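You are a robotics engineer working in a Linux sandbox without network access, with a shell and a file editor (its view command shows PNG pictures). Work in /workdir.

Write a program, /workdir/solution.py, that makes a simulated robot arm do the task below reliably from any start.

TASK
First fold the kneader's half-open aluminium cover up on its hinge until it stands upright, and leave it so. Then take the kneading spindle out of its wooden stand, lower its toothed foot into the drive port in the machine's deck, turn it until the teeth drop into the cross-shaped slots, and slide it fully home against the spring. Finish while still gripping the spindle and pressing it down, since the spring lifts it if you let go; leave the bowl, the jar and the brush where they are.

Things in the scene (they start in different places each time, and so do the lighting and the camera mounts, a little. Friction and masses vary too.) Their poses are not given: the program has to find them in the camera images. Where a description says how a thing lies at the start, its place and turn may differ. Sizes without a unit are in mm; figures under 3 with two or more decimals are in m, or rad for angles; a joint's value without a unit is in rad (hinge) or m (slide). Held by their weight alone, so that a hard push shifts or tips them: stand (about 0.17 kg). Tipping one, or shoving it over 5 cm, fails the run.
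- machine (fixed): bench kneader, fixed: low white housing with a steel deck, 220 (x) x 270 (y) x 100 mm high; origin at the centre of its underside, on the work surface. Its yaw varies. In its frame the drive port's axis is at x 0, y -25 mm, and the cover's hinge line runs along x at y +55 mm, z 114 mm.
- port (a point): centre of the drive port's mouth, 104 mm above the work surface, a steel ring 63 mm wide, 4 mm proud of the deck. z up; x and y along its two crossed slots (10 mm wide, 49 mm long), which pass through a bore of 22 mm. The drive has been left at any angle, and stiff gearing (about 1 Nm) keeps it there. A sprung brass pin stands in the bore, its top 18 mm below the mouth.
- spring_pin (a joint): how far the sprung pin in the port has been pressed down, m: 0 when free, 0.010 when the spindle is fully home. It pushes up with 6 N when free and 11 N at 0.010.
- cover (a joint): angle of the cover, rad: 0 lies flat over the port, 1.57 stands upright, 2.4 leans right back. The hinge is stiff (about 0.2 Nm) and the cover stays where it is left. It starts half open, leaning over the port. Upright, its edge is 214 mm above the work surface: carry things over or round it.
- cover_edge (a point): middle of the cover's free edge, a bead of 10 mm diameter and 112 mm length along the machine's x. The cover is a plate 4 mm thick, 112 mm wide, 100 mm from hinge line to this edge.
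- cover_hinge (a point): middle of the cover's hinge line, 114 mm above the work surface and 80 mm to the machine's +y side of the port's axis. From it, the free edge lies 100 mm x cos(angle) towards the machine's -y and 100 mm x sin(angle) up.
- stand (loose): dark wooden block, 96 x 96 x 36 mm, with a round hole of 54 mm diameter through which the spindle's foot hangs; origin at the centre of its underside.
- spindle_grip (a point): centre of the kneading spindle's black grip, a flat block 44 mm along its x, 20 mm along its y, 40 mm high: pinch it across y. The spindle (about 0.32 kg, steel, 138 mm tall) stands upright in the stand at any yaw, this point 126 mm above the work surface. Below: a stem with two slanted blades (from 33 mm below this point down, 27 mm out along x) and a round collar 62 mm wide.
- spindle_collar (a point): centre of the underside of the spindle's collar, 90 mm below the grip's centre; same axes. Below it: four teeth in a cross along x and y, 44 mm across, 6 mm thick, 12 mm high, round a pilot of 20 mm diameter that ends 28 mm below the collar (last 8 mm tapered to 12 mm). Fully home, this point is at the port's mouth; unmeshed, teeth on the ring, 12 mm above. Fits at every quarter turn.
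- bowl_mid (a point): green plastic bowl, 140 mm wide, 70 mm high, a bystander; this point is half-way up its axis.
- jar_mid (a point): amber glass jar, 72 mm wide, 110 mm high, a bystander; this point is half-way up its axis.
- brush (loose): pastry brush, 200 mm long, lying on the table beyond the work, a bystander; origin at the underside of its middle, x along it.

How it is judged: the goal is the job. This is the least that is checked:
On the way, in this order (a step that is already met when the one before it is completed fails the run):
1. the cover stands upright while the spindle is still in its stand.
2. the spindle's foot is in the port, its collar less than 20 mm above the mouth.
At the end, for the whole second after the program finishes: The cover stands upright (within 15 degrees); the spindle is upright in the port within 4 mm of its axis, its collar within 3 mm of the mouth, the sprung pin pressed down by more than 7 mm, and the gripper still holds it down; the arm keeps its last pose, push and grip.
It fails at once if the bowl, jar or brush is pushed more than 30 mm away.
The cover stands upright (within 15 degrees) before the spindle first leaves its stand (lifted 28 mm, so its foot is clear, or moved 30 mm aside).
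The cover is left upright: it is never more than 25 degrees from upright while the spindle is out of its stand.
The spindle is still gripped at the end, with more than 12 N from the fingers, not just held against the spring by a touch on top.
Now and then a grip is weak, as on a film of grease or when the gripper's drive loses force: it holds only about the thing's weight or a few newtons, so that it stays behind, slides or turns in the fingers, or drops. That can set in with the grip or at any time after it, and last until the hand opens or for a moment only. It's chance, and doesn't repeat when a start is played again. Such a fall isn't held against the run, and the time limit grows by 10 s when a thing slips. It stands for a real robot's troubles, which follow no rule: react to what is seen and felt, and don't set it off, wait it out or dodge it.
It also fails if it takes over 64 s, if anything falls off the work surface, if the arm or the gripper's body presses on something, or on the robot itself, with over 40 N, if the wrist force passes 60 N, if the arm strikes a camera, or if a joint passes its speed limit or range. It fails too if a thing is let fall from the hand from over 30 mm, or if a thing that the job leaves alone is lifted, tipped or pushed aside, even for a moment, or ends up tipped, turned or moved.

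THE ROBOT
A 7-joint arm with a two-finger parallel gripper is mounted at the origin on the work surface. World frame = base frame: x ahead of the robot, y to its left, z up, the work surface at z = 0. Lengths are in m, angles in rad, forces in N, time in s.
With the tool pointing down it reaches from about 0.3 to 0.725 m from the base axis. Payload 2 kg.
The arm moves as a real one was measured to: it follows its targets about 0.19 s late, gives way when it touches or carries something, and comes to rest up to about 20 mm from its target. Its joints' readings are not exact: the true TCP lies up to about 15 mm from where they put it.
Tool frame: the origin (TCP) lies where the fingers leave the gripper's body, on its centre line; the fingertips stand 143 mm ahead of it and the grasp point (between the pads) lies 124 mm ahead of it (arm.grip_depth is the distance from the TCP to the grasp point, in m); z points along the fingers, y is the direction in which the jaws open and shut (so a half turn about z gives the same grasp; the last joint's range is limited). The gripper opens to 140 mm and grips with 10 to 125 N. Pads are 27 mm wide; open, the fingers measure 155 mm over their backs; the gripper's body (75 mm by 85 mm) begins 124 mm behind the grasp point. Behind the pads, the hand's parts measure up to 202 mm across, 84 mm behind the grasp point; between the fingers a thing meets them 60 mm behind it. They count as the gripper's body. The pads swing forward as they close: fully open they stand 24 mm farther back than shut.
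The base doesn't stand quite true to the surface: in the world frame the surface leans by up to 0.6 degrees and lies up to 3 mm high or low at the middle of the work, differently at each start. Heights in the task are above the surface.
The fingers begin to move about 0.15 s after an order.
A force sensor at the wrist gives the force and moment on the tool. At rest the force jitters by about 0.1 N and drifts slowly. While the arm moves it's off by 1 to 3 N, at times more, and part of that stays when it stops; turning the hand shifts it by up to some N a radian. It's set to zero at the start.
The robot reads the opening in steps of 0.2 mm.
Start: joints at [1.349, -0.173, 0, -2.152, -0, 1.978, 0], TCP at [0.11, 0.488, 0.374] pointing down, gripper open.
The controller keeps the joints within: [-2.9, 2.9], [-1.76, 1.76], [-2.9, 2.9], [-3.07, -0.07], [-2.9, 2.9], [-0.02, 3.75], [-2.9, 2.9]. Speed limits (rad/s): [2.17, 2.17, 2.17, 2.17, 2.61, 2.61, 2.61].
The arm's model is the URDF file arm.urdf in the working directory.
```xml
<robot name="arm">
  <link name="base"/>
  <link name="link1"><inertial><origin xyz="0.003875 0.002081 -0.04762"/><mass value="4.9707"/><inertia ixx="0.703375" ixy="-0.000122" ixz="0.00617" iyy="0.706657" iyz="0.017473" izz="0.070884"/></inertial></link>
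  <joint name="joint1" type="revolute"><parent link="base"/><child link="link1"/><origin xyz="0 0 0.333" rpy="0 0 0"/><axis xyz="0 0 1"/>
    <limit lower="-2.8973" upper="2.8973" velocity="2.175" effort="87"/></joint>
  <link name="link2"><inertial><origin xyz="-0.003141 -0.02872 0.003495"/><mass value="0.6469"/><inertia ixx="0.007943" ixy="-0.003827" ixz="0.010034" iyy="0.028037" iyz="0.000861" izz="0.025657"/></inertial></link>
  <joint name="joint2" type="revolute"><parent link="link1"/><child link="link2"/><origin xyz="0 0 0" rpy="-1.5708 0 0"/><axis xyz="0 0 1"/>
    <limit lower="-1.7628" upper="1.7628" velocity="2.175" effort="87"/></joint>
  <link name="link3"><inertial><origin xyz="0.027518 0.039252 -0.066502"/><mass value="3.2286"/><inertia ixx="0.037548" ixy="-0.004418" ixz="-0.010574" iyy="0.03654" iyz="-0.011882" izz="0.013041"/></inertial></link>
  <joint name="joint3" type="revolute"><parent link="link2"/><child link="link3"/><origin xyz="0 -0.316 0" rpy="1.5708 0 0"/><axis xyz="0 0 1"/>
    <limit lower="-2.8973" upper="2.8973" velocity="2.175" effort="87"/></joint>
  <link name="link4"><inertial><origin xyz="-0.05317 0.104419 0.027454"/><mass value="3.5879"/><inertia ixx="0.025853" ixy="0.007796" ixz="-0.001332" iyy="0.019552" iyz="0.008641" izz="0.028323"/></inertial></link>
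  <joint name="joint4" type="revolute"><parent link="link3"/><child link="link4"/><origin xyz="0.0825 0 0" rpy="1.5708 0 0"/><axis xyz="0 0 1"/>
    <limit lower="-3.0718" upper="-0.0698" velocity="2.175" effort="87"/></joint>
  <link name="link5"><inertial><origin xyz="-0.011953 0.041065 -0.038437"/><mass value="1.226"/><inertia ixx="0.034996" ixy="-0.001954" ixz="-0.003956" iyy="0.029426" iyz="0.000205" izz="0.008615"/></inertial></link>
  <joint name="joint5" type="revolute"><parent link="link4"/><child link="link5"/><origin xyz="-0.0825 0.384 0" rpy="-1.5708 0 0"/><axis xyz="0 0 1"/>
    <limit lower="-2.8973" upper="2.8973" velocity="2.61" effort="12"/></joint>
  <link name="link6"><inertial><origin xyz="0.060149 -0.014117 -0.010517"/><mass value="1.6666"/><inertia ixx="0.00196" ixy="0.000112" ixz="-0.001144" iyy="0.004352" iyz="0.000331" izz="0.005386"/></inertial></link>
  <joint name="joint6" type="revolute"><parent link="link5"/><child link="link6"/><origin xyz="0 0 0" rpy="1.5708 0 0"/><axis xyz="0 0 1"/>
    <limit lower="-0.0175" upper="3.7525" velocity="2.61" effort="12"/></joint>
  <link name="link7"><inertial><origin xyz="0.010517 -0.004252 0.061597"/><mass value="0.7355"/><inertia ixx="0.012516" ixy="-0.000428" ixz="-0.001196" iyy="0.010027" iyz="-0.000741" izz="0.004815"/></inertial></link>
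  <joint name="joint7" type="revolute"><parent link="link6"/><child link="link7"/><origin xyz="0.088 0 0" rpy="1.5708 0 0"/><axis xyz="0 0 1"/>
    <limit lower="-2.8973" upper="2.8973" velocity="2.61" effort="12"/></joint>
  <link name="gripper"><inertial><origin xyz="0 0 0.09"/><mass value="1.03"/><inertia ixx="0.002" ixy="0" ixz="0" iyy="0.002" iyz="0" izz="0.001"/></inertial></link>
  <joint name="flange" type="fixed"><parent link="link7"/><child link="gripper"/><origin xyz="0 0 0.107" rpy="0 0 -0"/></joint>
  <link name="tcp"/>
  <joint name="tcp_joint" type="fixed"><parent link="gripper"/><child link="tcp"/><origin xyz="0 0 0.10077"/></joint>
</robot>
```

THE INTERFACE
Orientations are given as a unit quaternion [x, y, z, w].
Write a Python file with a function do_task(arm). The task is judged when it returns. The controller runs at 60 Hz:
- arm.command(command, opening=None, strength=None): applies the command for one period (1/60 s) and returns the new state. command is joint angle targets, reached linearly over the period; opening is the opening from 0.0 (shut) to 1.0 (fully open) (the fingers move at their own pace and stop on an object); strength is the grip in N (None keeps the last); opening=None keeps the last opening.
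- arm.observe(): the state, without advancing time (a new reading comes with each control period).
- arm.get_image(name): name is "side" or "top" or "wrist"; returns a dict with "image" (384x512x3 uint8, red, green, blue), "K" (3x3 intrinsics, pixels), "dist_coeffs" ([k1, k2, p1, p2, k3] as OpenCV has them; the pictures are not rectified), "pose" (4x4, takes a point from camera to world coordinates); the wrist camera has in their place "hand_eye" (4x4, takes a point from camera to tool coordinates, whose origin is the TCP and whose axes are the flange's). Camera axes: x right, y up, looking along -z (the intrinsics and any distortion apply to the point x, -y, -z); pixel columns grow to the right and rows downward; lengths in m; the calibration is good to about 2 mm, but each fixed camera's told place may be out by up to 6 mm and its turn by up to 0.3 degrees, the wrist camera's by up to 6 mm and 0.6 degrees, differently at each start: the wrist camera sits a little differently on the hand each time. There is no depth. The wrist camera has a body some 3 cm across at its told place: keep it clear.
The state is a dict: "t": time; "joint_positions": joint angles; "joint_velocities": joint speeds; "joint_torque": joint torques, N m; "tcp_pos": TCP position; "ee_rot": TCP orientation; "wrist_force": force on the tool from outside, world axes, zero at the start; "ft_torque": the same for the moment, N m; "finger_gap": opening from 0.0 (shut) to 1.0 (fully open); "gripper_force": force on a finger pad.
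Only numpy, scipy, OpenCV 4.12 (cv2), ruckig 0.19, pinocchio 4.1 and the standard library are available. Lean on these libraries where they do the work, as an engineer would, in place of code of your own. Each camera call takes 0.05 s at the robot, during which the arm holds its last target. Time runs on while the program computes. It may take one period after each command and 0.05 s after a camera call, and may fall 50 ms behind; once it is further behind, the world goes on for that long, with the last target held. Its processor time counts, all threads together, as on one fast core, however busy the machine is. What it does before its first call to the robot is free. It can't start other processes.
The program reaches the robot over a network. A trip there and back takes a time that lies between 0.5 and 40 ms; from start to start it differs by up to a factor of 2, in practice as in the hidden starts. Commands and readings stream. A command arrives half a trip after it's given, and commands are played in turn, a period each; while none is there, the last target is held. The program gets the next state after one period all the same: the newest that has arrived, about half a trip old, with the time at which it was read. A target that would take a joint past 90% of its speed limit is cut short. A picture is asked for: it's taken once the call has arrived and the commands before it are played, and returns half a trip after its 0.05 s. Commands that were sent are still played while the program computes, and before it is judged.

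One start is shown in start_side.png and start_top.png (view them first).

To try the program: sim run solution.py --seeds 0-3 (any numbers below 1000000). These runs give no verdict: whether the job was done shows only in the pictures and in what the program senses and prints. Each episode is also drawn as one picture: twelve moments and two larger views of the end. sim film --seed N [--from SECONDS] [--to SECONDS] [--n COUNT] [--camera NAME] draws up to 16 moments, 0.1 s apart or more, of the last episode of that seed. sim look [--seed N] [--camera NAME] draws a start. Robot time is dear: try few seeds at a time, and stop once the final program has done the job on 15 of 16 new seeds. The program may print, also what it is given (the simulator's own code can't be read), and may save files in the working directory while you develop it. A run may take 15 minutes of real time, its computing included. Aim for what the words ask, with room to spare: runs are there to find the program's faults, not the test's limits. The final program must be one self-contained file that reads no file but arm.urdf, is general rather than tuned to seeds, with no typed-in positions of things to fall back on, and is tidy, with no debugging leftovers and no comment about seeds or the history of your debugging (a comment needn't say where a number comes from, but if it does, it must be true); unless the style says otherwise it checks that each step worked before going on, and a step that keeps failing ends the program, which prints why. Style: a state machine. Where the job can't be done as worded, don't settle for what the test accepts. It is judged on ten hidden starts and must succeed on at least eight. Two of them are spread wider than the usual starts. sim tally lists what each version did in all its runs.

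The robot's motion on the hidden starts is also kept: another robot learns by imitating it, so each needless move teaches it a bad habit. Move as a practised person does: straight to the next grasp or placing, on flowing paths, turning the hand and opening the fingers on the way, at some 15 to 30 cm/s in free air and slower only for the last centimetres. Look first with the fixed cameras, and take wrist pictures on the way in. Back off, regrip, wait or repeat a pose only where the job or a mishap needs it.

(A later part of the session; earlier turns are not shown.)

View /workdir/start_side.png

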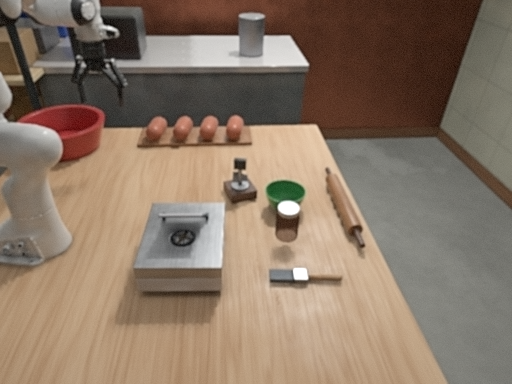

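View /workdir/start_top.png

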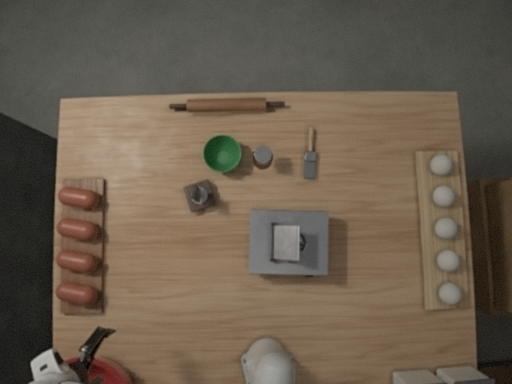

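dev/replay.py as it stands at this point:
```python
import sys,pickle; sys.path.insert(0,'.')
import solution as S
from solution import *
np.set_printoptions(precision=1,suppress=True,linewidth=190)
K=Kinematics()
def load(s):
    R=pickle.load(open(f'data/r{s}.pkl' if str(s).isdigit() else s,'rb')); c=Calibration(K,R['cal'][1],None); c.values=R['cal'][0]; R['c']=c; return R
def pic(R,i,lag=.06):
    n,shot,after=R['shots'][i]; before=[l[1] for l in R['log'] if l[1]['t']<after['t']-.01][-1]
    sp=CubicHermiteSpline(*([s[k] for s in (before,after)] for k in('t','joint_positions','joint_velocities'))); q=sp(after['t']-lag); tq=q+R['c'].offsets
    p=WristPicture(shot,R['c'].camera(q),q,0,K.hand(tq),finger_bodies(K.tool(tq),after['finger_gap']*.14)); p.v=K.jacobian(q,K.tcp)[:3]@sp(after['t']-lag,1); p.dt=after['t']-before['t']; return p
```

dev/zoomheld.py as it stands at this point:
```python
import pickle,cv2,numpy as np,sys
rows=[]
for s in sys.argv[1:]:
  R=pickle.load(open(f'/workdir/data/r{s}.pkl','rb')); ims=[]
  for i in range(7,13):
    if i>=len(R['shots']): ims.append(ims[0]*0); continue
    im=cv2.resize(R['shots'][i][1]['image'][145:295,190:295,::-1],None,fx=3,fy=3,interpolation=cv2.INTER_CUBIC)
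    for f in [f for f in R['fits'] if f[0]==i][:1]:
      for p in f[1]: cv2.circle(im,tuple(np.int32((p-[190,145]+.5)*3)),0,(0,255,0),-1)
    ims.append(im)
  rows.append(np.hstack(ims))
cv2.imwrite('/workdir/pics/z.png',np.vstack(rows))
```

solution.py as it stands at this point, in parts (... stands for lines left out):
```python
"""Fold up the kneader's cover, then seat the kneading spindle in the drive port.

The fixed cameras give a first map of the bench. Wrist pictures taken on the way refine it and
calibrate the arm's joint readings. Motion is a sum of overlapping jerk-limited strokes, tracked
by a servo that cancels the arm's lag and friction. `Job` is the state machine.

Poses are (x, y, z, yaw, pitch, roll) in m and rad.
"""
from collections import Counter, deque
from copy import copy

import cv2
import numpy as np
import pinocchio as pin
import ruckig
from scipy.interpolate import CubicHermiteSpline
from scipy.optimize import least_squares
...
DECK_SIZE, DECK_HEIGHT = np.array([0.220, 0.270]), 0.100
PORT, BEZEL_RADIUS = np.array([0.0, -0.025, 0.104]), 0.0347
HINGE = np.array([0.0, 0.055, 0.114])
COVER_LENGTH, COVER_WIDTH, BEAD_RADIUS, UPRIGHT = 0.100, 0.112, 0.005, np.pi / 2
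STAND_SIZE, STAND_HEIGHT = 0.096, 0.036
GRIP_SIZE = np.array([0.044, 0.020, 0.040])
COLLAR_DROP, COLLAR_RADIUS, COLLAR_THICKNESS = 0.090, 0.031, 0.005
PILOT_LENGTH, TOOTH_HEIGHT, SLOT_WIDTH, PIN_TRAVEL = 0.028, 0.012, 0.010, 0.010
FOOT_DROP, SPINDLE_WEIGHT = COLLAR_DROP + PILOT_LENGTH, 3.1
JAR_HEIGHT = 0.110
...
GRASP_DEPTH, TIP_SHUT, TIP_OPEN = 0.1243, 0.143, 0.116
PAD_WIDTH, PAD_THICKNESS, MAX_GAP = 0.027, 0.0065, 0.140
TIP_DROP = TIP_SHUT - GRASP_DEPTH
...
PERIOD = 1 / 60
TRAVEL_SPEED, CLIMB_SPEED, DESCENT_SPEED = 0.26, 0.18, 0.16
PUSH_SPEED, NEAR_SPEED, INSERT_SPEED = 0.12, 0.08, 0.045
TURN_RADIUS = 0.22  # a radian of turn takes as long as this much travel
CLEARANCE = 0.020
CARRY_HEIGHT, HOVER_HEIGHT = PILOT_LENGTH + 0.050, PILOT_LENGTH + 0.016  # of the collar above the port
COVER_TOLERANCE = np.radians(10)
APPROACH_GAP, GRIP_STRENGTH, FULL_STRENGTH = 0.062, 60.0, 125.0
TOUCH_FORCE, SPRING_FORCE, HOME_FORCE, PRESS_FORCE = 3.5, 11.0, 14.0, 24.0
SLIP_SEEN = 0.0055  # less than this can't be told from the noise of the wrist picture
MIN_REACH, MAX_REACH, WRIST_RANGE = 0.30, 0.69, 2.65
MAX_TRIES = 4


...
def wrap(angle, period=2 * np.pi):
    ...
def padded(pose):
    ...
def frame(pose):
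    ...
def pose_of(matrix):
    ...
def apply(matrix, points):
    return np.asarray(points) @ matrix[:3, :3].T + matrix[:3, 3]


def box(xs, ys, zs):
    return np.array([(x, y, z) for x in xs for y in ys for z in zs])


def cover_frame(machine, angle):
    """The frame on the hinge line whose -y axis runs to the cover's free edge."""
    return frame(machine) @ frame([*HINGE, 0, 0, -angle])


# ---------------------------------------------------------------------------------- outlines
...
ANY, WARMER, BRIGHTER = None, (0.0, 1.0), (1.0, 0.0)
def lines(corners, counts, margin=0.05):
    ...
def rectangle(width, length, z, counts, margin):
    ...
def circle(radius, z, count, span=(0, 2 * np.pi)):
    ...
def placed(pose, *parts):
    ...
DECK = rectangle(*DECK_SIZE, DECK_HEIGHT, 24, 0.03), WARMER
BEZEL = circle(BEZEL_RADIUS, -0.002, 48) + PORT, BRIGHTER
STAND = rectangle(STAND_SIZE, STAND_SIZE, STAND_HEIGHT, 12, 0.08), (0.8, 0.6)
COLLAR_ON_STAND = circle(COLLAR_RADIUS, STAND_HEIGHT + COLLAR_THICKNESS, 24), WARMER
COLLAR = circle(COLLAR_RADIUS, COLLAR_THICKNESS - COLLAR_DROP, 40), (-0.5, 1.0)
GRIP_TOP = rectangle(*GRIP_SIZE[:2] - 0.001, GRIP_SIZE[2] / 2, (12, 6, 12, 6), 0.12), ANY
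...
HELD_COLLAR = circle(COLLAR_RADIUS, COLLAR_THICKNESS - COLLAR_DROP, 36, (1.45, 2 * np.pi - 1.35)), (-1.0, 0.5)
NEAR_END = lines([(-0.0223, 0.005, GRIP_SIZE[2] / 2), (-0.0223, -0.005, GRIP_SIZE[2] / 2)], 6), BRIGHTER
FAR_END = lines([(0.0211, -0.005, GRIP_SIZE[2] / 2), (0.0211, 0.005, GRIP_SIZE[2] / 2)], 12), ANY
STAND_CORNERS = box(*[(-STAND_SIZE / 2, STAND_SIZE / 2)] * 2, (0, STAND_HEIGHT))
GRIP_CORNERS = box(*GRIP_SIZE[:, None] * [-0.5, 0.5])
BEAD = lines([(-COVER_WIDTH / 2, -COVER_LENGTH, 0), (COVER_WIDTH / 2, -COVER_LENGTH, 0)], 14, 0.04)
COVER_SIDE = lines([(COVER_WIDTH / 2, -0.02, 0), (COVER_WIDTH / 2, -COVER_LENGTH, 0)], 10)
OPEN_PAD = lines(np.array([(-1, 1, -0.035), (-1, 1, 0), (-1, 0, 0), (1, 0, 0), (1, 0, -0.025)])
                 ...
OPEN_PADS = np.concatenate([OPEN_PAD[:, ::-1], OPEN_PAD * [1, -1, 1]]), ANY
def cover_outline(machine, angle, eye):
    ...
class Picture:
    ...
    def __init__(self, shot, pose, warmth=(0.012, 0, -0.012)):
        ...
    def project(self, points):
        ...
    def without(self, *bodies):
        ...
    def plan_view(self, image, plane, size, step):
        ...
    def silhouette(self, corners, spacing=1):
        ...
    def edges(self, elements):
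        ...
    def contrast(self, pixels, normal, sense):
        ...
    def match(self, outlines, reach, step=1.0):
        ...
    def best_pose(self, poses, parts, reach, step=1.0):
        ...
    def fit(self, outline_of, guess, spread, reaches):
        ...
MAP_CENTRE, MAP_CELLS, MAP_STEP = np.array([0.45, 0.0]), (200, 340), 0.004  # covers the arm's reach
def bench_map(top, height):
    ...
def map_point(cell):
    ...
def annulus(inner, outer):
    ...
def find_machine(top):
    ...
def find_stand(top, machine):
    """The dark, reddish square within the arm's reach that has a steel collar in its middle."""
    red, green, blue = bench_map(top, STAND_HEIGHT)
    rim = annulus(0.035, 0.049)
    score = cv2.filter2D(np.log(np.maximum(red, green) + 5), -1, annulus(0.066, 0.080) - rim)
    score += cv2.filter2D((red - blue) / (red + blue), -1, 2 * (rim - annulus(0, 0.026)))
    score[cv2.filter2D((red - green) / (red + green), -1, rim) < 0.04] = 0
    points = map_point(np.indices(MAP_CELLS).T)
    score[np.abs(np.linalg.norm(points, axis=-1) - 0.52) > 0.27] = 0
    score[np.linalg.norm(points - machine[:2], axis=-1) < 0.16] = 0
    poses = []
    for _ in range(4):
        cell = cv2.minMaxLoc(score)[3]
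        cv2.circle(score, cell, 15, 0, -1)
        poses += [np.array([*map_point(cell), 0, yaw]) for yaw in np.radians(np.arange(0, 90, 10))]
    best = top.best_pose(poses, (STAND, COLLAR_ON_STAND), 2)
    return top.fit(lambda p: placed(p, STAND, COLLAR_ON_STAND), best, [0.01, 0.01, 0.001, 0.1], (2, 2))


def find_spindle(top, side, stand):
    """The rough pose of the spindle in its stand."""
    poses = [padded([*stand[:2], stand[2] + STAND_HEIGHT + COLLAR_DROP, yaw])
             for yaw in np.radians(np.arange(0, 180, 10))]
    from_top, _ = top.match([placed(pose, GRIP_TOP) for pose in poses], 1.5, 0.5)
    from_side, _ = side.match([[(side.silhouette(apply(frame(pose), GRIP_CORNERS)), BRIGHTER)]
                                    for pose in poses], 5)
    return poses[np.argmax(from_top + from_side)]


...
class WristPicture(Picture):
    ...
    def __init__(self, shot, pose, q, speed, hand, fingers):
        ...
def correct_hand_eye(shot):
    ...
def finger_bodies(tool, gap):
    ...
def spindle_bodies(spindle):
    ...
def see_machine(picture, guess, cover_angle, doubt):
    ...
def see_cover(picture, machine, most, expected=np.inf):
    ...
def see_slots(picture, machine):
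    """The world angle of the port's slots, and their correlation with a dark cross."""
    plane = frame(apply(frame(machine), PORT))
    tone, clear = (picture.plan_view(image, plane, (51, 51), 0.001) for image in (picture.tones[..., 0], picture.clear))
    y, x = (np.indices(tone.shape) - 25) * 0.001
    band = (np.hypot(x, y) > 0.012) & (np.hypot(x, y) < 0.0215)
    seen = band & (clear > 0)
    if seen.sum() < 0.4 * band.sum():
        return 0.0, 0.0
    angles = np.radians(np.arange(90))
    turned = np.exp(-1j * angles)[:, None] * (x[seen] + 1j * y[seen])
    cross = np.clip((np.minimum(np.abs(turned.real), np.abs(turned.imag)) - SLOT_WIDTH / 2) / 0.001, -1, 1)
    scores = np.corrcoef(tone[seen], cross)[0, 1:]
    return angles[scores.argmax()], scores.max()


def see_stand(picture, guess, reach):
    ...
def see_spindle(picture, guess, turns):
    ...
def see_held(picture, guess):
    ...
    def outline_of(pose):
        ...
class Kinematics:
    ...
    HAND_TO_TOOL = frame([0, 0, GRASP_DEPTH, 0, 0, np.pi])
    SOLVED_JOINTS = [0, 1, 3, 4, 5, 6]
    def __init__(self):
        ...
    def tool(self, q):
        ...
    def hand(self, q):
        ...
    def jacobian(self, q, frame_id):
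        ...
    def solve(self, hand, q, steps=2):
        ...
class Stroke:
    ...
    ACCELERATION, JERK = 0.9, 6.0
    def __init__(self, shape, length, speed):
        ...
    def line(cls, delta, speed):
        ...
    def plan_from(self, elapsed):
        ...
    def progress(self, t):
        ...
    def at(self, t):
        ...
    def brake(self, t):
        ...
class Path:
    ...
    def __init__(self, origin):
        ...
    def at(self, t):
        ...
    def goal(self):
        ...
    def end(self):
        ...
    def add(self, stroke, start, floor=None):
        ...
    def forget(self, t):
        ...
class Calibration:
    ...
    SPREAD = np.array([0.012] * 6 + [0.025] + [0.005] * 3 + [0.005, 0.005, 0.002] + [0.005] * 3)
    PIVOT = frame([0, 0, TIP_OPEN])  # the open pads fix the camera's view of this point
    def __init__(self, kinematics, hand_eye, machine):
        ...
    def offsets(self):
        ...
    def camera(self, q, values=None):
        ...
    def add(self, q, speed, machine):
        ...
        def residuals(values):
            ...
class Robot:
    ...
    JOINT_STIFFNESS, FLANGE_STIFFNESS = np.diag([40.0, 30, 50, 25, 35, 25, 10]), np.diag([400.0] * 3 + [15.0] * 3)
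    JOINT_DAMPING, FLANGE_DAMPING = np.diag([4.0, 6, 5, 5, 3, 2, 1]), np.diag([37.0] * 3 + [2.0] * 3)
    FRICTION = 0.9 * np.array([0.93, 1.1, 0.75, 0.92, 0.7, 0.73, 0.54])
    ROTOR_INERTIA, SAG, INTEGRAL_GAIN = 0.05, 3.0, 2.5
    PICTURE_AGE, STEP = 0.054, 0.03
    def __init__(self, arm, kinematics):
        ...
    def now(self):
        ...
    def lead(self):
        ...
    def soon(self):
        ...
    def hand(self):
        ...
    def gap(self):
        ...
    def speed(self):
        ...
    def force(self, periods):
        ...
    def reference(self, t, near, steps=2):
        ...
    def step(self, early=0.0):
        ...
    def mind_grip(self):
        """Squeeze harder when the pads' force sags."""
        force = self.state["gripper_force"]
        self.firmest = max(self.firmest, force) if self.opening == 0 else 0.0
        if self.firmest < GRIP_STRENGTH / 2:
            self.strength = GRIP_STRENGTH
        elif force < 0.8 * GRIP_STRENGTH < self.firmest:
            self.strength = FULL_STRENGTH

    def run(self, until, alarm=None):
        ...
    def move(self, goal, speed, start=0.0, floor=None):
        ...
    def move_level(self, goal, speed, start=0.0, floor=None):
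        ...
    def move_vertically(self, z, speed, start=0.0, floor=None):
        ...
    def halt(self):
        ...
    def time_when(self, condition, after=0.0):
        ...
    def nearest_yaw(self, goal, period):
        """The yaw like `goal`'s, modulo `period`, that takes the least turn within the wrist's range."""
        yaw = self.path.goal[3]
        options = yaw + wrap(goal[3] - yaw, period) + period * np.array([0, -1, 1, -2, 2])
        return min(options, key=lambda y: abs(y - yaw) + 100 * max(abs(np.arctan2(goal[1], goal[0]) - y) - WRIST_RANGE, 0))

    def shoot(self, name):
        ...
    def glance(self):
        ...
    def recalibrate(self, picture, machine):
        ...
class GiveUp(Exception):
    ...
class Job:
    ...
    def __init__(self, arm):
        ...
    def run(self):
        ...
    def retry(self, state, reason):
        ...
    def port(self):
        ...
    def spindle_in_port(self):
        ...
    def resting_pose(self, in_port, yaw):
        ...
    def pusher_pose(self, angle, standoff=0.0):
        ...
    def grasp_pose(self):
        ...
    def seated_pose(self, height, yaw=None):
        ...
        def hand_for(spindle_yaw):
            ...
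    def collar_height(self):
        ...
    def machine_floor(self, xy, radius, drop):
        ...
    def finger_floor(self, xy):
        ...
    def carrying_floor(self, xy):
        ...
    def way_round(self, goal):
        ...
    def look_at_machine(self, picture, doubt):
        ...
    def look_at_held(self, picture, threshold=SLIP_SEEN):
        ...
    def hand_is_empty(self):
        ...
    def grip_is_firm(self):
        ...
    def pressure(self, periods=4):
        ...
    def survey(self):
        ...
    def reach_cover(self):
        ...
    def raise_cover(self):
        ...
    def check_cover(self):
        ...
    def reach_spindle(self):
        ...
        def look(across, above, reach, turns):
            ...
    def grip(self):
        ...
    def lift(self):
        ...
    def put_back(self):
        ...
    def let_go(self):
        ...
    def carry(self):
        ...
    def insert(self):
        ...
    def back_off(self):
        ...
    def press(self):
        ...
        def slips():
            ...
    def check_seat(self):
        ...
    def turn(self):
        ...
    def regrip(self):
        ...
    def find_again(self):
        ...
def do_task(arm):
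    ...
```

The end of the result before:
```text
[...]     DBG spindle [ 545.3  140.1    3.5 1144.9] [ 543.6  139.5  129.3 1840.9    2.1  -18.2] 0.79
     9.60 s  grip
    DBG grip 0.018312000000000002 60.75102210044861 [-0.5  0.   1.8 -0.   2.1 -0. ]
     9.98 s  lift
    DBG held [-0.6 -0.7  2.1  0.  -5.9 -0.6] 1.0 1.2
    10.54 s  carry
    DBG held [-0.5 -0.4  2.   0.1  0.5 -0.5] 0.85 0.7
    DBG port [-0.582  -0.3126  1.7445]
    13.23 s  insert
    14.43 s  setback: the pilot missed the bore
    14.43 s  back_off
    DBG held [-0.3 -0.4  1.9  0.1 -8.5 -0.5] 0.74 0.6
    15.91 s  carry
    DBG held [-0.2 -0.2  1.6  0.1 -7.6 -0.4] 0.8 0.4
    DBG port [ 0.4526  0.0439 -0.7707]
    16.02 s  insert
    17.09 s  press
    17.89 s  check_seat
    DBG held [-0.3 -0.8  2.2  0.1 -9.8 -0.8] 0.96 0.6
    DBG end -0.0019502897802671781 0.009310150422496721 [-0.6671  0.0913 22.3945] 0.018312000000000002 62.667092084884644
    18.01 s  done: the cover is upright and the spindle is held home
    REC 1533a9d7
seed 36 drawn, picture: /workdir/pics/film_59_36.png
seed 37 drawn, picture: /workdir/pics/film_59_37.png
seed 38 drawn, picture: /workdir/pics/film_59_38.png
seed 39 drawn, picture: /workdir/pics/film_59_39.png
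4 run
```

```bash
cd /workdir && cp solution.py dev/v12_dbg.py && sed -i '/print("DBG/d' solution.py && python - <<'P'
import ast,re
s=open('solution.py').read()
for i,l in enumerate(s.split('\n'),1):
    if len(l)>120: print(i,len(l),l)
t=ast.parse(s)
names=set(re.findall(r'(?m)^\s*def (\w+)',s))|{n.id for n in ast.walk(t) if isinstance(n,ast.Name) and isinstance(n.ctx,ast.Store)}|{n.attr for n in ast.walk(t) if isinstance(n,ast.Attribute) and isinstance(n.ctx,ast.Store)}
loads={n.id for n in ast.walk(t) if isinstance(n,ast.Name) and isinstance(n.ctx,ast.Load)}|{n.attr for n in ast.walk(t) if isinstance(n,ast.Attribute) and isinstance(n.ctx,ast.Load)}
print('unused',names-loads)
for f in ast.walk(t):
    if isinstance(f,ast.FunctionDef):
        st={n.id for n in ast.walk(f) if isinstance(n,ast.Name) and isinstance(n.ctx,ast.Store)}|{a.arg for a in f.args.args}
        ld={n.id for n in ast.walk(f) if isinstance(n,ast.Name) and isinstance(n.ctx,ast.Load)}
        if st-ld-{'_','self'}: print(f.name,st-ld)
P
sed -n '/^class Job/,$p' solution.py
```

```text
691 123         return min(options, key=lambda y: abs(y - yaw) + 100 * max(abs(np.arctan2(goal[1], goal[0]) - y) - WRIST_RANGE, 0))
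804 122         top = np.select([over_cover, over_deck], [HINGE[2] + COVER_LENGTH * np.sin(self.cover) + BEAD_RADIUS, PORT[2]], 0)
811 130         return np.maximum(self.machine_floor(xy, PAD_WIDTH / 2 + 0.008, TIP_DROP), over_grip * ((aside > 0.006) & (aside < 0.09)))
1046 123         robot.run(robot.path.end + 0.3, lambda: self.collar_height() < TOOTH_HEIGHT + 0.005 or self.pressure() > HOME_FORCE
unused {'clarity', 'current_velocity', '_', 'current_position', 'max_velocity', 'current_acceleration', 'do_task', 'control_interface', 'max_jerk', 'target_position', 'max_acceleration'}
check_cover {'clarity', 'score'}
class Job:
    """The state machine: each state is a method that returns the next state, or None when done."""

    def __init__(self, arm):
        self.robot = Robot(arm, Kinematics())
        self.setbacks = Counter()
        self.machine = self.stand = self.spindle = None  # poses in the world
        self.held = None  # the spindle's pose in the hand
        self.cover = self.slots = None  # angles
        self.unloaded = np.zeros(3)  # wrist force before the spindle touches the port
        self.first_touch = None  # the hand's height when the pin or the ring first pushed back

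    def run(self):
        state = self.survey
        try:
            while state:
                print(f"{self.robot.now:5.2f} s  {state.__name__}")
                state = state()
            print(f"{self.robot.now:5.2f} s  done: the cover is upright and the spindle is held home")
        except GiveUp as reason:
            print(f"{self.robot.now:5.2f} s  giving up: {reason}")
            self.robot.halt()
            self.robot.run(self.robot.path.end)

    def retry(self, state, reason):
        """Go to `state` after a setback, unless that setback keeps coming."""
        print(f"{self.robot.now:5.2f} s  setback: {reason}")
        self.setbacks[reason] += 1
        if self.setbacks[reason] >= MAX_TRIES:
            raise GiveUp(f"{reason}, {MAX_TRIES} times")
        return state

    # Where things are, and what is in the way

    @property
    def port(self):
        return apply(frame(self.machine), PORT)

    @property
    def spindle_in_port(self):
        """Whether the spindle last stood free in the port rather than in its stand."""
        return np.linalg.norm(self.spindle[:2] - self.port[:2]) < COLLAR_RADIUS

    def resting_pose(self, in_port, yaw):
        """The pose of the spindle standing on the sprung pin, or in the stand."""
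        collar = self.port + [0, 0, PIN_TRAVEL] if in_port else self.stand[:3] + [0, 0, STAND_HEIGHT]
        return padded([*collar + [0, 0, COLLAR_DROP], yaw])

    def pusher_pose(self, angle, standoff=0.0):
        """The hand pose whose shut fingers touch the cover's bead, at `angle`, with their narrow side."""
        bead = HINGE + COVER_LENGTH * np.array([0, -np.cos(angle), np.sin(angle)])
        point = apply(frame(self.machine), bead - [0, BEAD_RADIUS + PAD_WIDTH / 2 + standoff, 0])
        return padded([*point, self.machine[3] + np.pi / 2])

    def grasp_pose(self):
        return padded([*self.spindle[:3] - [0, 0, 0.002], self.robot.nearest_yaw(self.spindle, np.pi)])

    def seated_pose(self, height, yaw=None):
        """The hand pose that holds the spindle on the port's axis, its collar `height` above the mouth."""
        def hand_for(spindle_yaw):
            spindle = frame([*self.port + [0, 0, COLLAR_DROP + height], spindle_yaw])
            return pose_of(spindle @ np.linalg.inv(frame(self.held)))

        if yaw is None:
            yaw = self.robot.nearest_yaw(hand_for(self.slots), np.pi / 2)
        pose = hand_for(yaw + self.held[3])
        pose[3] = yaw
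        return pose

    def collar_height(self):
        return apply(frame(self.robot.hand) @ frame(self.held), [0, 0, -COLLAR_DROP])[2] - self.port[2]

    def machine_floor(self, xy, radius, drop):
        """The lowest the grasp point may pass over the machine with something `radius` wide, `drop` below it."""
        x, y, _ = apply(np.linalg.inv(frame(self.machine)), np.c_[xy, np.zeros(len(xy))]).T
        edge = HINGE[1] - COVER_LENGTH * np.cos(self.cover)
        over_deck = (np.abs(x) < DECK_SIZE[0] / 2 + radius) & (np.abs(y) < DECK_SIZE[1] / 2 + radius)
        over_cover = np.hypot(np.maximum(np.abs(x) - COVER_WIDTH / 2, 0),
                              y - np.clip(y, *sorted([edge, HINGE[1]]))) < BEAD_RADIUS + radius
        top = np.select([over_cover, over_deck], [HINGE[2] + COVER_LENGTH * np.sin(self.cover) + BEAD_RADIUS, PORT[2]], 0)
        return self.machine[2] + top + drop + CLEARANCE

    def finger_floor(self, xy):
        """The floor for the empty hand, which may come down only right above the spindle."""
        aside = np.linalg.norm(xy - self.spindle[:2], axis=1)
        over_grip = self.spindle[2] + GRIP_SIZE[2] / 2 + TIP_DROP + CLEARANCE
        return np.maximum(self.machine_floor(xy, PAD_WIDTH / 2 + 0.008, TIP_DROP), over_grip * ((aside > 0.006) & (aside < 0.09)))

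    def carrying_floor(self, xy):
        """The floor for the hand with the spindle, which leaves the stand and enters the port vertically."""
        drop = FOOT_DROP - self.held[2]
        from_stand, from_port = (np.linalg.norm(xy - centre[:2], axis=1) for centre in (self.spindle, self.port))
        bench = np.interp(from_stand, [0.003, 0.004, 0.08], [0, STAND_HEIGHT + 0.012, JAR_HEIGHT + CLEARANCE]) + drop
        return np.maximum(self.machine_floor(xy, COLLAR_RADIUS + CLEARANCE, drop), bench) * (from_port > 0.006)

    def way_round(self, goal):
        """The nearest point beside `goal` that the spindle can reach in a straight line, level and past the cover."""
        start, across = self.robot.path.goal, frame(self.machine)[:2, 0]
        for offset in sorted(np.arange(-0.25, 0.251, 0.01), key=abs):
            point = goal[:2] + offset * across
            clear = self.carrying_floor(np.linspace(start[:2], point, 100)).max() < start[2]
            if clear and MIN_REACH < np.linalg.norm(point) < max(MAX_REACH, np.linalg.norm(goal[:2]) + 0.001):
                return np.r_[point, goal[2:]]
        raise GiveUp("there is no clear way to the port")

    def look_at_machine(self, picture, doubt):
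        machine, quality = see_machine(picture, self.machine, self.cover, doubt)
        return machine if quality > 0.65 else None

    def look_at_held(self, picture, threshold=SLIP_SEEN):
        """Follow the spindle where it has moved in the fingers; returns whether it has slipped."""
        held, quality = see_held(picture, self.held)
        moved = np.linalg.norm(apply(frame(held), [0, 0, -FOOT_DROP]) - apply(frame(self.held), [0, 0, -FOOT_DROP]))
        if quality < 0.5:
            return False
        if moved > threshold:
            self.held = held
        if moved > SLIP_SEEN:
            self.robot.strength = FULL_STRENGTH
        return moved > SLIP_SEEN

    def hand_is_empty(self):
        return self.robot.gap < GRIP_SIZE[1] / 2

    def grip_is_firm(self):
        squeezed = self.robot.state["gripper_force"] > GRIP_STRENGTH / 2
        return squeezed and not self.hand_is_empty() and self.robot.gap < GRIP_SIZE[1] + 0.002

    def pressure(self, periods=4):
        """The upward force of the port on the spindle."""
        return self.robot.force(periods)[2] - self.unloaded[2]

    # States

    def survey(self):
        """Map the bench with the fixed cameras and correct the wrist camera's mount."""
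        robot = self.robot
        top, side, wrist = (robot.shoot(name)[0] for name in ("top", "side", "wrist"))
        top, side = Picture(top, top["pose"]), Picture(side, side["pose"])
        self.machine, quality = find_machine(top)
        if quality < 0.6:
            return self.retry(self.survey, "the machine isn't to be seen")
        self.stand, quality = find_stand(top, self.machine)
        if quality < 0.5:
            return self.retry(self.survey, "the stand isn't to be seen")
        self.spindle = find_spindle(top, side, self.stand)
        self.cover, _ = see_cover(top, self.machine, 1.3)
        robot.calibration = Calibration(robot.kinematics, correct_hand_eye(wrist), self.machine)
        robot.step()
        return self.reach_cover

    def reach_cover(self):
        """Fly over the cover, shutting the fingers, and come down just in front of its edge."""
        robot, standoff = self.robot, 0.018
        robot.opening, robot.touching = 0.0, False
        entry = self.pusher_pose(self.cover, standoff)
        robot.move_vertically(self.pusher_pose(UPRIGHT)[2] + TIP_DROP + 0.03, CLIMB_SPEED)
        robot.move_level(entry, TRAVEL_SPEED, floor=self.finger_floor)
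        robot.run(robot.time_when(lambda pose: np.linalg.norm(pose[:2] - entry[:2]) < 0.13))
        picture = robot.glance()
        machine = self.look_at_machine(picture, 0.015)
        if machine is None:
            robot.run(robot.path.end)
            return self.retry(self.reach_cover, "the wrist camera doesn't make out the deck")
        cover, score = see_cover(picture.without(*picture.fingers), machine, max(self.cover + 0.3, 1.3))
        if score > 0.3:
            self.cover = cover
        robot.step()
        self.machine = robot.recalibrate(picture, machine)
        robot.step()
        entry = self.pusher_pose(self.cover, standoff)
        robot.move_level(entry, PUSH_SPEED)
        robot.move_vertically(entry[2], CLIMB_SPEED, floor=self.finger_floor)
        return self.raise_cover

    def raise_cover(self):
        """Push the bead along its arc until the cover is upright, and lift off."""
        robot, first = self.robot, self.cover
        contact, sweep = self.pusher_pose(first), max(UPRIGHT + 0.07 - first, 0.0)  # the arm gives way a little
        robot.move(contact, PUSH_SPEED, robot.path.end - 0.2)
        arc = Stroke(lambda s: self.pusher_pose(first + s * sweep) - contact, COVER_LENGTH * sweep, PUSH_SPEED)
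        robot.path.add(arc, robot.path.end - 0.25)
        lift_off = robot.path.end - 0.12
        robot.move(self.pusher_pose(UPRIGHT) + padded([0, 0, 0.06]), CLIMB_SPEED, lift_off)
        for until, touching in ((arc.start, False), (lift_off + 0.15, True)):
            robot.touching = touching
            if robot.run(until, lambda: np.linalg.norm(robot.force(3)) > 20):
                robot.halt()
                return self.retry(self.reach_cover, "the fingers met something hard at the cover")
        robot.touching = False
        self.cover = UPRIGHT
        return self.check_cover

    def check_cover(self):
        """While rising from the cover, see that it is upright and how the port's slots lie."""
        robot = self.robot
        robot.move_level(self.grasp_pose(), TRAVEL_SPEED, floor=self.finger_floor)
        robot.run(robot.time_when(lambda pose: pose[2] > self.pusher_pose(UPRIGHT)[2] + 0.025))
        picture = robot.glance()
        machine = self.look_at_machine(picture, 0.004)
        if machine is None:
            robot.halt()
            return self.retry(self.reach_cover, "the wrist camera doesn't make out the deck")
        picture = picture.without(*picture.fingers)
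        self.cover, score = see_cover(picture, machine, 2.0, expected=UPRIGHT)
        slots, clarity = see_slots(picture, machine)
        robot.step()
        self.machine = robot.recalibrate(picture, machine)
        self.slots = slots + self.machine[3] - machine[3]
        robot.step()
        if self.cover < UPRIGHT - COVER_TOLERANCE:
            robot.halt()
            return self.retry(self.reach_cover, "the cover isn't upright yet")
        if self.cover > UPRIGHT + 1.5 * COVER_TOLERANCE:
            raise GiveUp("the cover has gone past upright")
        return self.reach_spindle

    def reach_spindle(self):
        """Go to the spindle, turning and opening on the way, and come down round its grip."""
        robot = self.robot
        robot.opening = APPROACH_GAP / MAX_GAP

        def look(across, above, reach, turns):
            robot.run(robot.time_when(lambda pose: np.linalg.norm(pose[:2] - self.spindle[:2]) < across
                                      and pose[2] < self.spindle[2] + above))
            picture = robot.glance()
            guess, stand = self.spindle, self.stand
            if not self.spindle_in_port:
                stand, _ = see_stand(picture, stand, reach)
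                guess = np.r_[stand[:3] + [0, 0, STAND_HEIGHT + COLLAR_DROP], guess[3:]]
            spindle, quality = see_spindle(picture, guess, np.radians(turns))
            if quality > 0.6:
                self.stand, self.spindle = stand, spindle
                robot.move_level(self.grasp_pose(), TRAVEL_SPEED)
            return quality > 0.6

        any_turn = np.arange(-90, 90, 6)
        robot.move_level(self.grasp_pose(), TRAVEL_SPEED, floor=self.finger_floor)
        if not (look(0.07, np.inf, 16, any_turn) or look(0.003, np.inf, 24, any_turn)):
            return self.retry(self.reach_spindle, "the spindle isn't to be seen standing in its stand or the port")
        robot.move_vertically(self.grasp_pose()[2] + 0.03, DESCENT_SPEED, robot.path.end - 0.55, self.finger_floor)
        robot.move_vertically(self.grasp_pose()[2], NEAR_SPEED, robot.path.end - 0.27)
        look(0.005, 0.095, 6, [-6, 0, 6])
        robot.move_vertically(self.grasp_pose()[2], NEAR_SPEED)
        if robot.run(robot.path.end - 0.27, lambda: robot.force(3)[2] > 12):
            robot.halt()
            robot.move_vertically(self.spindle[2] + 0.14, CLIMB_SPEED)
            robot.run(robot.path.end)
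            return self.retry(self.reach_spindle, "the fingers landed on the spindle")
        return self.grip

    def grip(self):
        """Close the fingers as the hand arrives, and check their gap and force."""
        robot = self.robot
        robot.opening, empty = 0.0, robot.force(12)
        if not robot.run(max(robot.path.end, robot.now + 0.3) + 0.5, self.grip_is_firm):
            return self.retry(self.let_go, "the grip isn't firm")
        self.held = pose_of(np.linalg.inv(frame(robot.hand)) @ frame(self.spindle)) * [1, 0, 1, 0, 1, 0]
        if not self.spindle_in_port:
            return self.lift
        self.unloaded, self.first_touch, robot.touching = empty - [0, 0, SPINDLE_WEIGHT], None, True
        robot.move(self.seated_pose(0), INSERT_SPEED)
        return self.press

    def lift(self):
        """Draw the spindle straight up, and see that it comes along."""
        robot = self.robot
        robot.wanted_load = SPINDLE_WEIGHT
        start = robot.path.goal
        robot.move_vertically(self.seated_pose(CARRY_HEIGHT)[2], CLIMB_SPEED)
        robot.run(robot.time_when(lambda pose: pose[2] > start[2] + 0.018))
        gripped = self.held
        self.look_at_held(robot.glance(), 0.0)
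        if gripped[2] - self.held[2] > 1.5 * SLIP_SEEN or not self.grip_is_firm():
            return self.retry(self.put_back, "the spindle slips in the fingers")
        return self.carry

    def put_back(self):
        """Lower a slipping spindle into its stand again."""
        robot = self.robot
        robot.halt()
        robot.run(robot.path.end, self.hand_is_empty)
        if not self.hand_is_empty():
            self.look_at_held(robot.glance())
            robot.move_vertically(self.spindle[2] - self.held[2], NEAR_SPEED)
            robot.run(robot.path.end, self.hand_is_empty)
        return self.let_go

    def let_go(self):
        """Open the hand and rise to where the standing spindle can be seen."""
        robot = self.robot
        robot.halt()
        robot.opening, robot.wanted_load, robot.touching = APPROACH_GAP / MAX_GAP, 0.0, False
        robot.run(robot.now + 0.8, lambda: robot.gap > 2 * GRIP_SIZE[1])
        robot.move_vertically(max(self.spindle[2] + 0.10, robot.path.goal[2]), CLIMB_SPEED)
        robot.run(robot.path.end - 0.1)
        return self.reach_spindle

    def carry(self):
        """Bring the spindle over the port, its teeth in line with the slots, and aim by a last picture."""
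        robot, hover = self.robot, self.seated_pose(HOVER_HEIGHT)
        robot.move_level(self.way_round(hover), TRAVEL_SPEED, floor=self.carrying_floor)
        robot.move_level(hover, CLIMB_SPEED, robot.path.end - 0.6, self.carrying_floor)
        robot.move_vertically(hover[2], DESCENT_SPEED, robot.path.end - 0.4, self.carrying_floor)
        if robot.run(robot.time_when(lambda pose: np.linalg.norm(pose[:2] - hover[:2]) < 0.012
                                     and pose[2] < hover[2] + 0.06), self.hand_is_empty):
            return self.retry(self.find_again, "the spindle fell from the fingers")
        picture = robot.glance()
        self.look_at_held(picture)
        machine = self.look_at_machine(picture.without(*spindle_bodies(frame(picture.hand) @ frame(self.held))), 0.003)
        if machine is not None:
            self.machine = machine
        robot.move_level(self.seated_pose(0), NEAR_SPEED)
        return self.insert

    def insert(self):
        """Lower the pilot into the bore."""
        robot = self.robot
        robot.move_vertically(self.seated_pose(0)[2], INSERT_SPEED, robot.path.end - 0.25)
        robot.run(robot.path.end, lambda: self.collar_height() < PILOT_LENGTH + 0.004 or self.hand_is_empty())
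        self.unloaded, self.first_touch, robot.touching = robot.force(12), None, True
        robot.run(robot.path.end + 0.3, lambda: self.collar_height() < TOOTH_HEIGHT + 0.005 or self.pressure() > HOME_FORCE
                  or self.hand_is_empty())
        if self.hand_is_empty():
            return self.retry(self.find_again, "the spindle fell from the fingers")
        if self.collar_height() > TOOTH_HEIGHT + 0.007:
            return self.retry(self.back_off, "the pilot missed the bore")
        return self.press

    def back_off(self):
        """Rise from the port to aim anew."""
        robot = self.robot
        robot.halt()
        robot.wanted_load = SPINDLE_WEIGHT
        robot.move_vertically(self.seated_pose(CARRY_HEIGHT)[2], NEAR_SPEED)
        robot.run(robot.path.end - 0.3)
        robot.touching = False
        robot.run(robot.path.end)
        self.look_at_held(robot.glance(), 0.0)
        return self.carry

    def press(self):
        """Press against the spring until the spindle stops."""
        robot = self.robot

        def slips():
            if self.first_touch is None and self.pressure(2) > TOUCH_FORCE:
                self.first_touch = robot.hand[2]
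            return self.collar_height() < -0.011 or not self.grip_is_firm()

        down = max(robot.path.end - robot.lead, robot.now)
        for force, until in ((SPRING_FORCE, down), (PRESS_FORCE, down + 0.45)):
            robot.wanted_load = SPINDLE_WEIGHT - force
            if robot.run(until, slips):
                return self.retry(self.regrip, "the spindle slips in the fingers")
        robot.run(robot.now + 0.6, lambda: slips() or (robot.speed < 0.003 and self.pressure(8) > HOME_FORCE))
        return self.check_seat

    def check_seat(self):
        """Judge by the grip, the force, the collar's height and the spring's travel whether the spindle is home."""
        robot = self.robot
        slipped = self.look_at_held(robot.glance()) or abs(self.held[2]) > 0.014
        if slipped or not self.grip_is_firm() or self.pressure() < HOME_FORCE or self.first_touch is None:
            return self.retry(self.regrip, "the spindle slips in the fingers")
        travel_left = PIN_TRAVEL - (self.first_touch - robot.hand[2])
        if (self.collar_height() + travel_left) / 2 > PIN_TRAVEL / 2:
            return self.retry(self.turn, "the teeth rest on the ring")
        return None

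    def turn(self):
        """Turn the spindle under light pressure, a little one way and then the other, until its teeth drop in."""
        robot = self.robot
        robot.wanted_load = SPINDLE_WEIGHT - SPRING_FORCE / 2
        start, resting = robot.path.goal, self.collar_height()
        way = np.sign(robot.state["joint_positions"][6]) or 1.0  # the long sweep unwinds the wrist
        for angle in (-0.2, np.pi / 2):
            robot.move(self.seated_pose(0, start[3] + way * angle), 0.45 * TURN_RADIUS)
            if robot.run(robot.path.end + 0.1, lambda: self.collar_height() < resting - 0.0015):
                yaw = start[3] + wrap(robot.hand[3] - start[3])
                robot.halt()
                robot.move(self.seated_pose(0, yaw), TURN_RADIUS)
                self.slots = yaw
                break
        return self.press

    def regrip(self):
        """Let the spindle stand on the sprung pin, and set the opened fingers round its grip anew."""
        robot = self.robot
        robot.halt()
        robot.wanted_load = 0.0
        if robot.run(robot.now + 0.25, self.hand_is_empty):
            return self.find_again
        self.look_at_held(robot.glance())
        if self.collar_height() > PILOT_LENGTH - 0.006:
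            return self.retry(self.back_off, "the pilot missed the bore")
        self.spindle = self.resting_pose(True, robot.path.goal[3])
        robot.move(self.seated_pose(PIN_TRAVEL, self.spindle[3]), NEAR_SPEED)
        robot.run(robot.path.end - 0.1)
        robot.opening, robot.touching = 2 * GRIP_SIZE[1] / MAX_GAP, False
        robot.run(robot.now + 0.8, lambda: robot.gap > 1.5 * GRIP_SIZE[1])
        robot.move(self.grasp_pose(), NEAR_SPEED)
        robot.run(robot.path.end - 0.27)
        return self.grip

    def find_again(self):
        """Expect a dropped spindle in the stand or the port, whichever is nearer; anywhere else it falls over."""
        hand = self.robot.hand
        to_stand, to_port = (np.linalg.norm(hand[:2] - centre[:2]) for centre in (self.stand, self.port))
        if min(to_stand, to_port) > 0.08:
            raise GiveUp("the spindle has fallen on its side, and this program can't stand it up")
        self.spindle = self.resting_pose(to_port < to_stand, hand[3])
        return self.let_go


def do_task(arm):
    for _ in range(2):  # touch memory now, while time is free, so that image work later doesn't wait for it
        np.ones(3_900_000)
    Job(arm).run()
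```

```bash
cd /workdir && python - <<'P'
s=open('solution.py').read()
def rep(a,b):
    global s
    assert s.count(a)==1,(s.count(a),a); s=s.replace(a,b)
rep('''        yaw = self.path.goal[3]
        options = yaw + wrap(goal[3] - yaw, period) + period * np.array([0, -1, 1, -2, 2])
        return min(options, key=lambda y: abs(y - yaw) + 100 * max(abs(np.arctan2(goal[1], goal[0]) - y) - WRIST_RANGE, 0))
''','''        yaw, bearing = self.path.goal[3], np.arctan2(goal[1], goal[0])
        options = yaw + wrap(goal[3] - yaw, period) + period * np.array([0, -1, 1, -2, 2])
        return min(options, key=lambda y: abs(y - yaw) + 100 * max(abs(bearing - y) - WRIST_RANGE, 0))
''')
rep('''        edge = HINGE[1] - COVER_LENGTH * np.cos(self.cover)
''','''        _, edge_y, edge_z = cover_edge(self.cover)
''')
rep('''sorted([edge, HINGE[1]])''','''sorted([edge_y, HINGE[1]])''')
rep('''[HINGE[2] + COVER_LENGTH * np.sin(self.cover) + BEAD_RADIUS, PORT[2]]''','''[edge_z + BEAD_RADIUS, PORT[2]]''')
rep('''        bead = HINGE + COVER_LENGTH * np.array([0, -np.cos(angle), np.sin(angle)])
        point = apply(frame(self.machine), bead - [0,''','''        point = apply(frame(self.machine), cover_edge(angle) - [0,''')
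rep('''def cover_frame(machine, angle):''','''def cover_edge(angle):
    """The middle of the cover's free edge, in the machine's frame."""
    return HINGE + COVER_LENGTH * np.array([0, -np.cos(angle), np.sin(angle)])


def cover_frame(machine, angle):''')
rep('''        over_grip = self.spindle[2] + GRIP_SIZE[2] / 2 + TIP_DROP + CLEARANCE
        return np.maximum(self.machine_floor(xy, PAD_WIDTH / 2 + 0.008, TIP_DROP), over_grip * ((aside > 0.006) & (aside < 0.09)))
''','''        over_grip = (self.spindle[2] + GRIP_SIZE[2] / 2 + TIP_DROP + CLEARANCE) * ((aside > 0.006) & (aside < 0.09))
        return np.maximum(self.machine_floor(xy, PAD_WIDTH / 2 + 0.008, TIP_DROP), over_grip)
''')
rep('''        robot.run(robot.path.end + 0.3, lambda: self.collar_height() < TOOTH_HEIGHT + 0.005 or self.pressure() > HOME_FORCE
                  or self.hand_is_empty())
''','''        robot.run(robot.path.end + 0.3, lambda: self.collar_height() < TOOTH_HEIGHT + 0.005
                  or self.pressure() > HOME_FORCE or self.hand_is_empty())
''')
rep('''BRIGHTER)]
                                    for pose in poses], 5)''','''BRIGHTER)]
                               for pose in poses], 5)''')
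rep('''    """The world angle of the port's slots, and their correlation with a dark cross."""''','''    """The world angle of the port's slots: that of the dark cross which correlates best with the port."""''')
rep('''        return 0.0, 0.0
    angles = np.radians(np.arange(90))''','''        return 0.0  # hidden: they will have to be found by turning
    angles = np.radians(np.arange(90))''')
rep('''    scores = np.corrcoef(tone[seen], cross)[0, 1:]
    return angles[scores.argmax()], scores.max()
''','''    return angles[np.corrcoef(tone[seen], cross)[0, 1:].argmax()]
''')
rep('''        self.cover, score = see_cover(picture, machine, 2.0, expected=UPRIGHT)
        slots, clarity = see_slots(picture, machine)
''','''        self.cover, _ = see_cover(picture, machine, 2.0, expected=UPRIGHT)
        slots = see_slots(picture, machine)
''')
rep('''    score[np.abs(np.linalg.norm(points, axis=-1) - 0.52) > 0.27] = 0
''','''    reach = np.linalg.norm(points, axis=-1)
    score[(reach < MIN_REACH - 0.05) | (reach > MAX_REACH + 0.1)] = 0
''')
rep('''APPROACH_GAP, GRIP_STRENGTH, FULL_STRENGTH = 0.062, 60.0, 125.0''','''APPROACH_GAP, GRIP_STRENGTH, WEAK_GRIP, FULL_STRENGTH = 0.062, 60.0, 48.0, 125.0''')
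rep('''        if self.firmest < GRIP_STRENGTH / 2:
            self.strength = GRIP_STRENGTH
        elif force < 0.8 * GRIP_STRENGTH < self.firmest:
''','''        if self.firmest < WEAK_GRIP:
            self.strength = GRIP_STRENGTH
        elif force < WEAK_GRIP:
''')
rep('''        squeezed = self.robot.state["gripper_force"] > GRIP_STRENGTH / 2
''','''        squeezed = self.robot.state["gripper_force"] > WEAK_GRIP
''')
rep('''"the spindle has fallen on its side, and this program can't stand it up"''','''"the spindle fell clear of the stand and the port, and this program can't stand it up"''')
rep('''        if robot.run(robot.now + 0.25, self.hand_is_empty):
            return self.find_again
''','''        if robot.run(robot.now + 0.25, self.hand_is_empty):
            return self.retry(self.find_again, "the spindle fell from the fingers")
''')
rep('''by a servo that cancels the arm's lag and friction. `Job` is the state machine.
''','''by a servo that cancels the arm's lag and friction. `Job` is the state machine:

    survey > reach_cover > raise_cover > check_cover > reach_spindle > grip > lift > carry
           > insert > press > check_seat

After a setback it goes back by way of put_back, let_go, back_off, turn, regrip or find_again.
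''')
rep('''            print(f"{self.robot.now:5.2f} s  done: the cover is upright and the spindle is held home")
''','''            self.say(f"done: cover at {np.degrees(self.cover):.0f} degrees, collar {1000 * self.collar_height():+.1f} mm "
                     f"from the mouth, pressing with {self.pressure():.0f} N")
''')
rep('''                print(f"{self.robot.now:5.2f} s  {state.__name__}")''','''                self.say(state.__name__)''')
rep('''            print(f"{self.robot.now:5.2f} s  giving up: {reason}")''','''            self.say(f"giving up: {reason}")''')
rep('''        print(f"{self.robot.now:5.2f} s  setback: {reason}")''','''        self.say(f"setback: {reason}")''')
rep('''    def retry(self, state, reason):''','''    def say(self, message):
        print(f"{self.robot.now:5.2f} s  {message}")

    def retry(self, state, reason):''')
rep('''            self.say(f"done: cover at {np.degrees(self.cover):.0f} degrees, collar {1000 * self.collar_height():+.1f} mm "
                     f"from the mouth, pressing with {self.pressure():.0f} N")
''','''            self.say(f"done: cover at {np.degrees(self.cover):.0f} degrees, pressing with {self.pressure():.0f} N, "
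                     f"collar {1000 * self.collar_height():+.1f} mm from the mouth")
''')
open('solution.py','w').write(s)
for i,l in enumerate(s.split('\n'),1):
    if len(l)>120: print(i,len(l),l)
P
python -c "import solution"; python - <<'P'
import pickle,numpy as np
for s in list(range(16,40)):
    try: R=pickle.load(open(f'/workdir/data/r{s}.pkl','rb'))
    except: continue
    a=np.array([(l[1]['t'],l[1]['finger_gap']*140,l[1]['gripper_force']) for l in R['log']]); i=np.argmax(a[:,2]>48)
    print(s,a[i-1:i+6,2].round(0))
P
```

```text
16 [ 0. 61. 60. 60. 60. 60. 60.]
17 [40. 61. 61. 61. 61. 63. 62.]
18 [ 0. 59. 59. 59. 59. 59. 59.]
19 [26. 60. 60. 60. 60. 60. 60.]
20 [ 3. 61. 60. 60. 60. 60. 60.]
21 [ 0. 60. 59. 59. 59. 59. 59.]
22 [ 1. 61. 60. 59. 60. 59. 59.]
23 [ 2. 60. 59. 59. 59. 59. 59.]
24 [22. 59. 59. 59. 59. 59. 59.]
25 [ 0. 60. 59. 59. 59. 59. 60.]
26 [25. 58. 58. 58. 59. 59. 59.]
27 [25. 60. 60. 60. 60. 60. 60.]
30 [ 3. 60. 59. 59. 59. 61. 59.]
31 [ 3. 60. 59. 59. 59. 60. 59.]
32 [ 0. 60. 59. 59. 59. 59. 59.]
33 [25. 59. 58. 59. 59. 59. 59.]
34 [23. 58. 58. 59. 59. 59. 59.]
35 [26. 59. 59. 59. 59. 60. 59.]
36 [ 3. 59. 58. 58. 59. 59. 59.]
37 [ 0. 60. 59. 59. 59. 59. 59.]
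38 [24. 60. 60. 60. 61. 60. 60.]
39 [ 2. 61. 60. 60. 60. 60. 61.]
```

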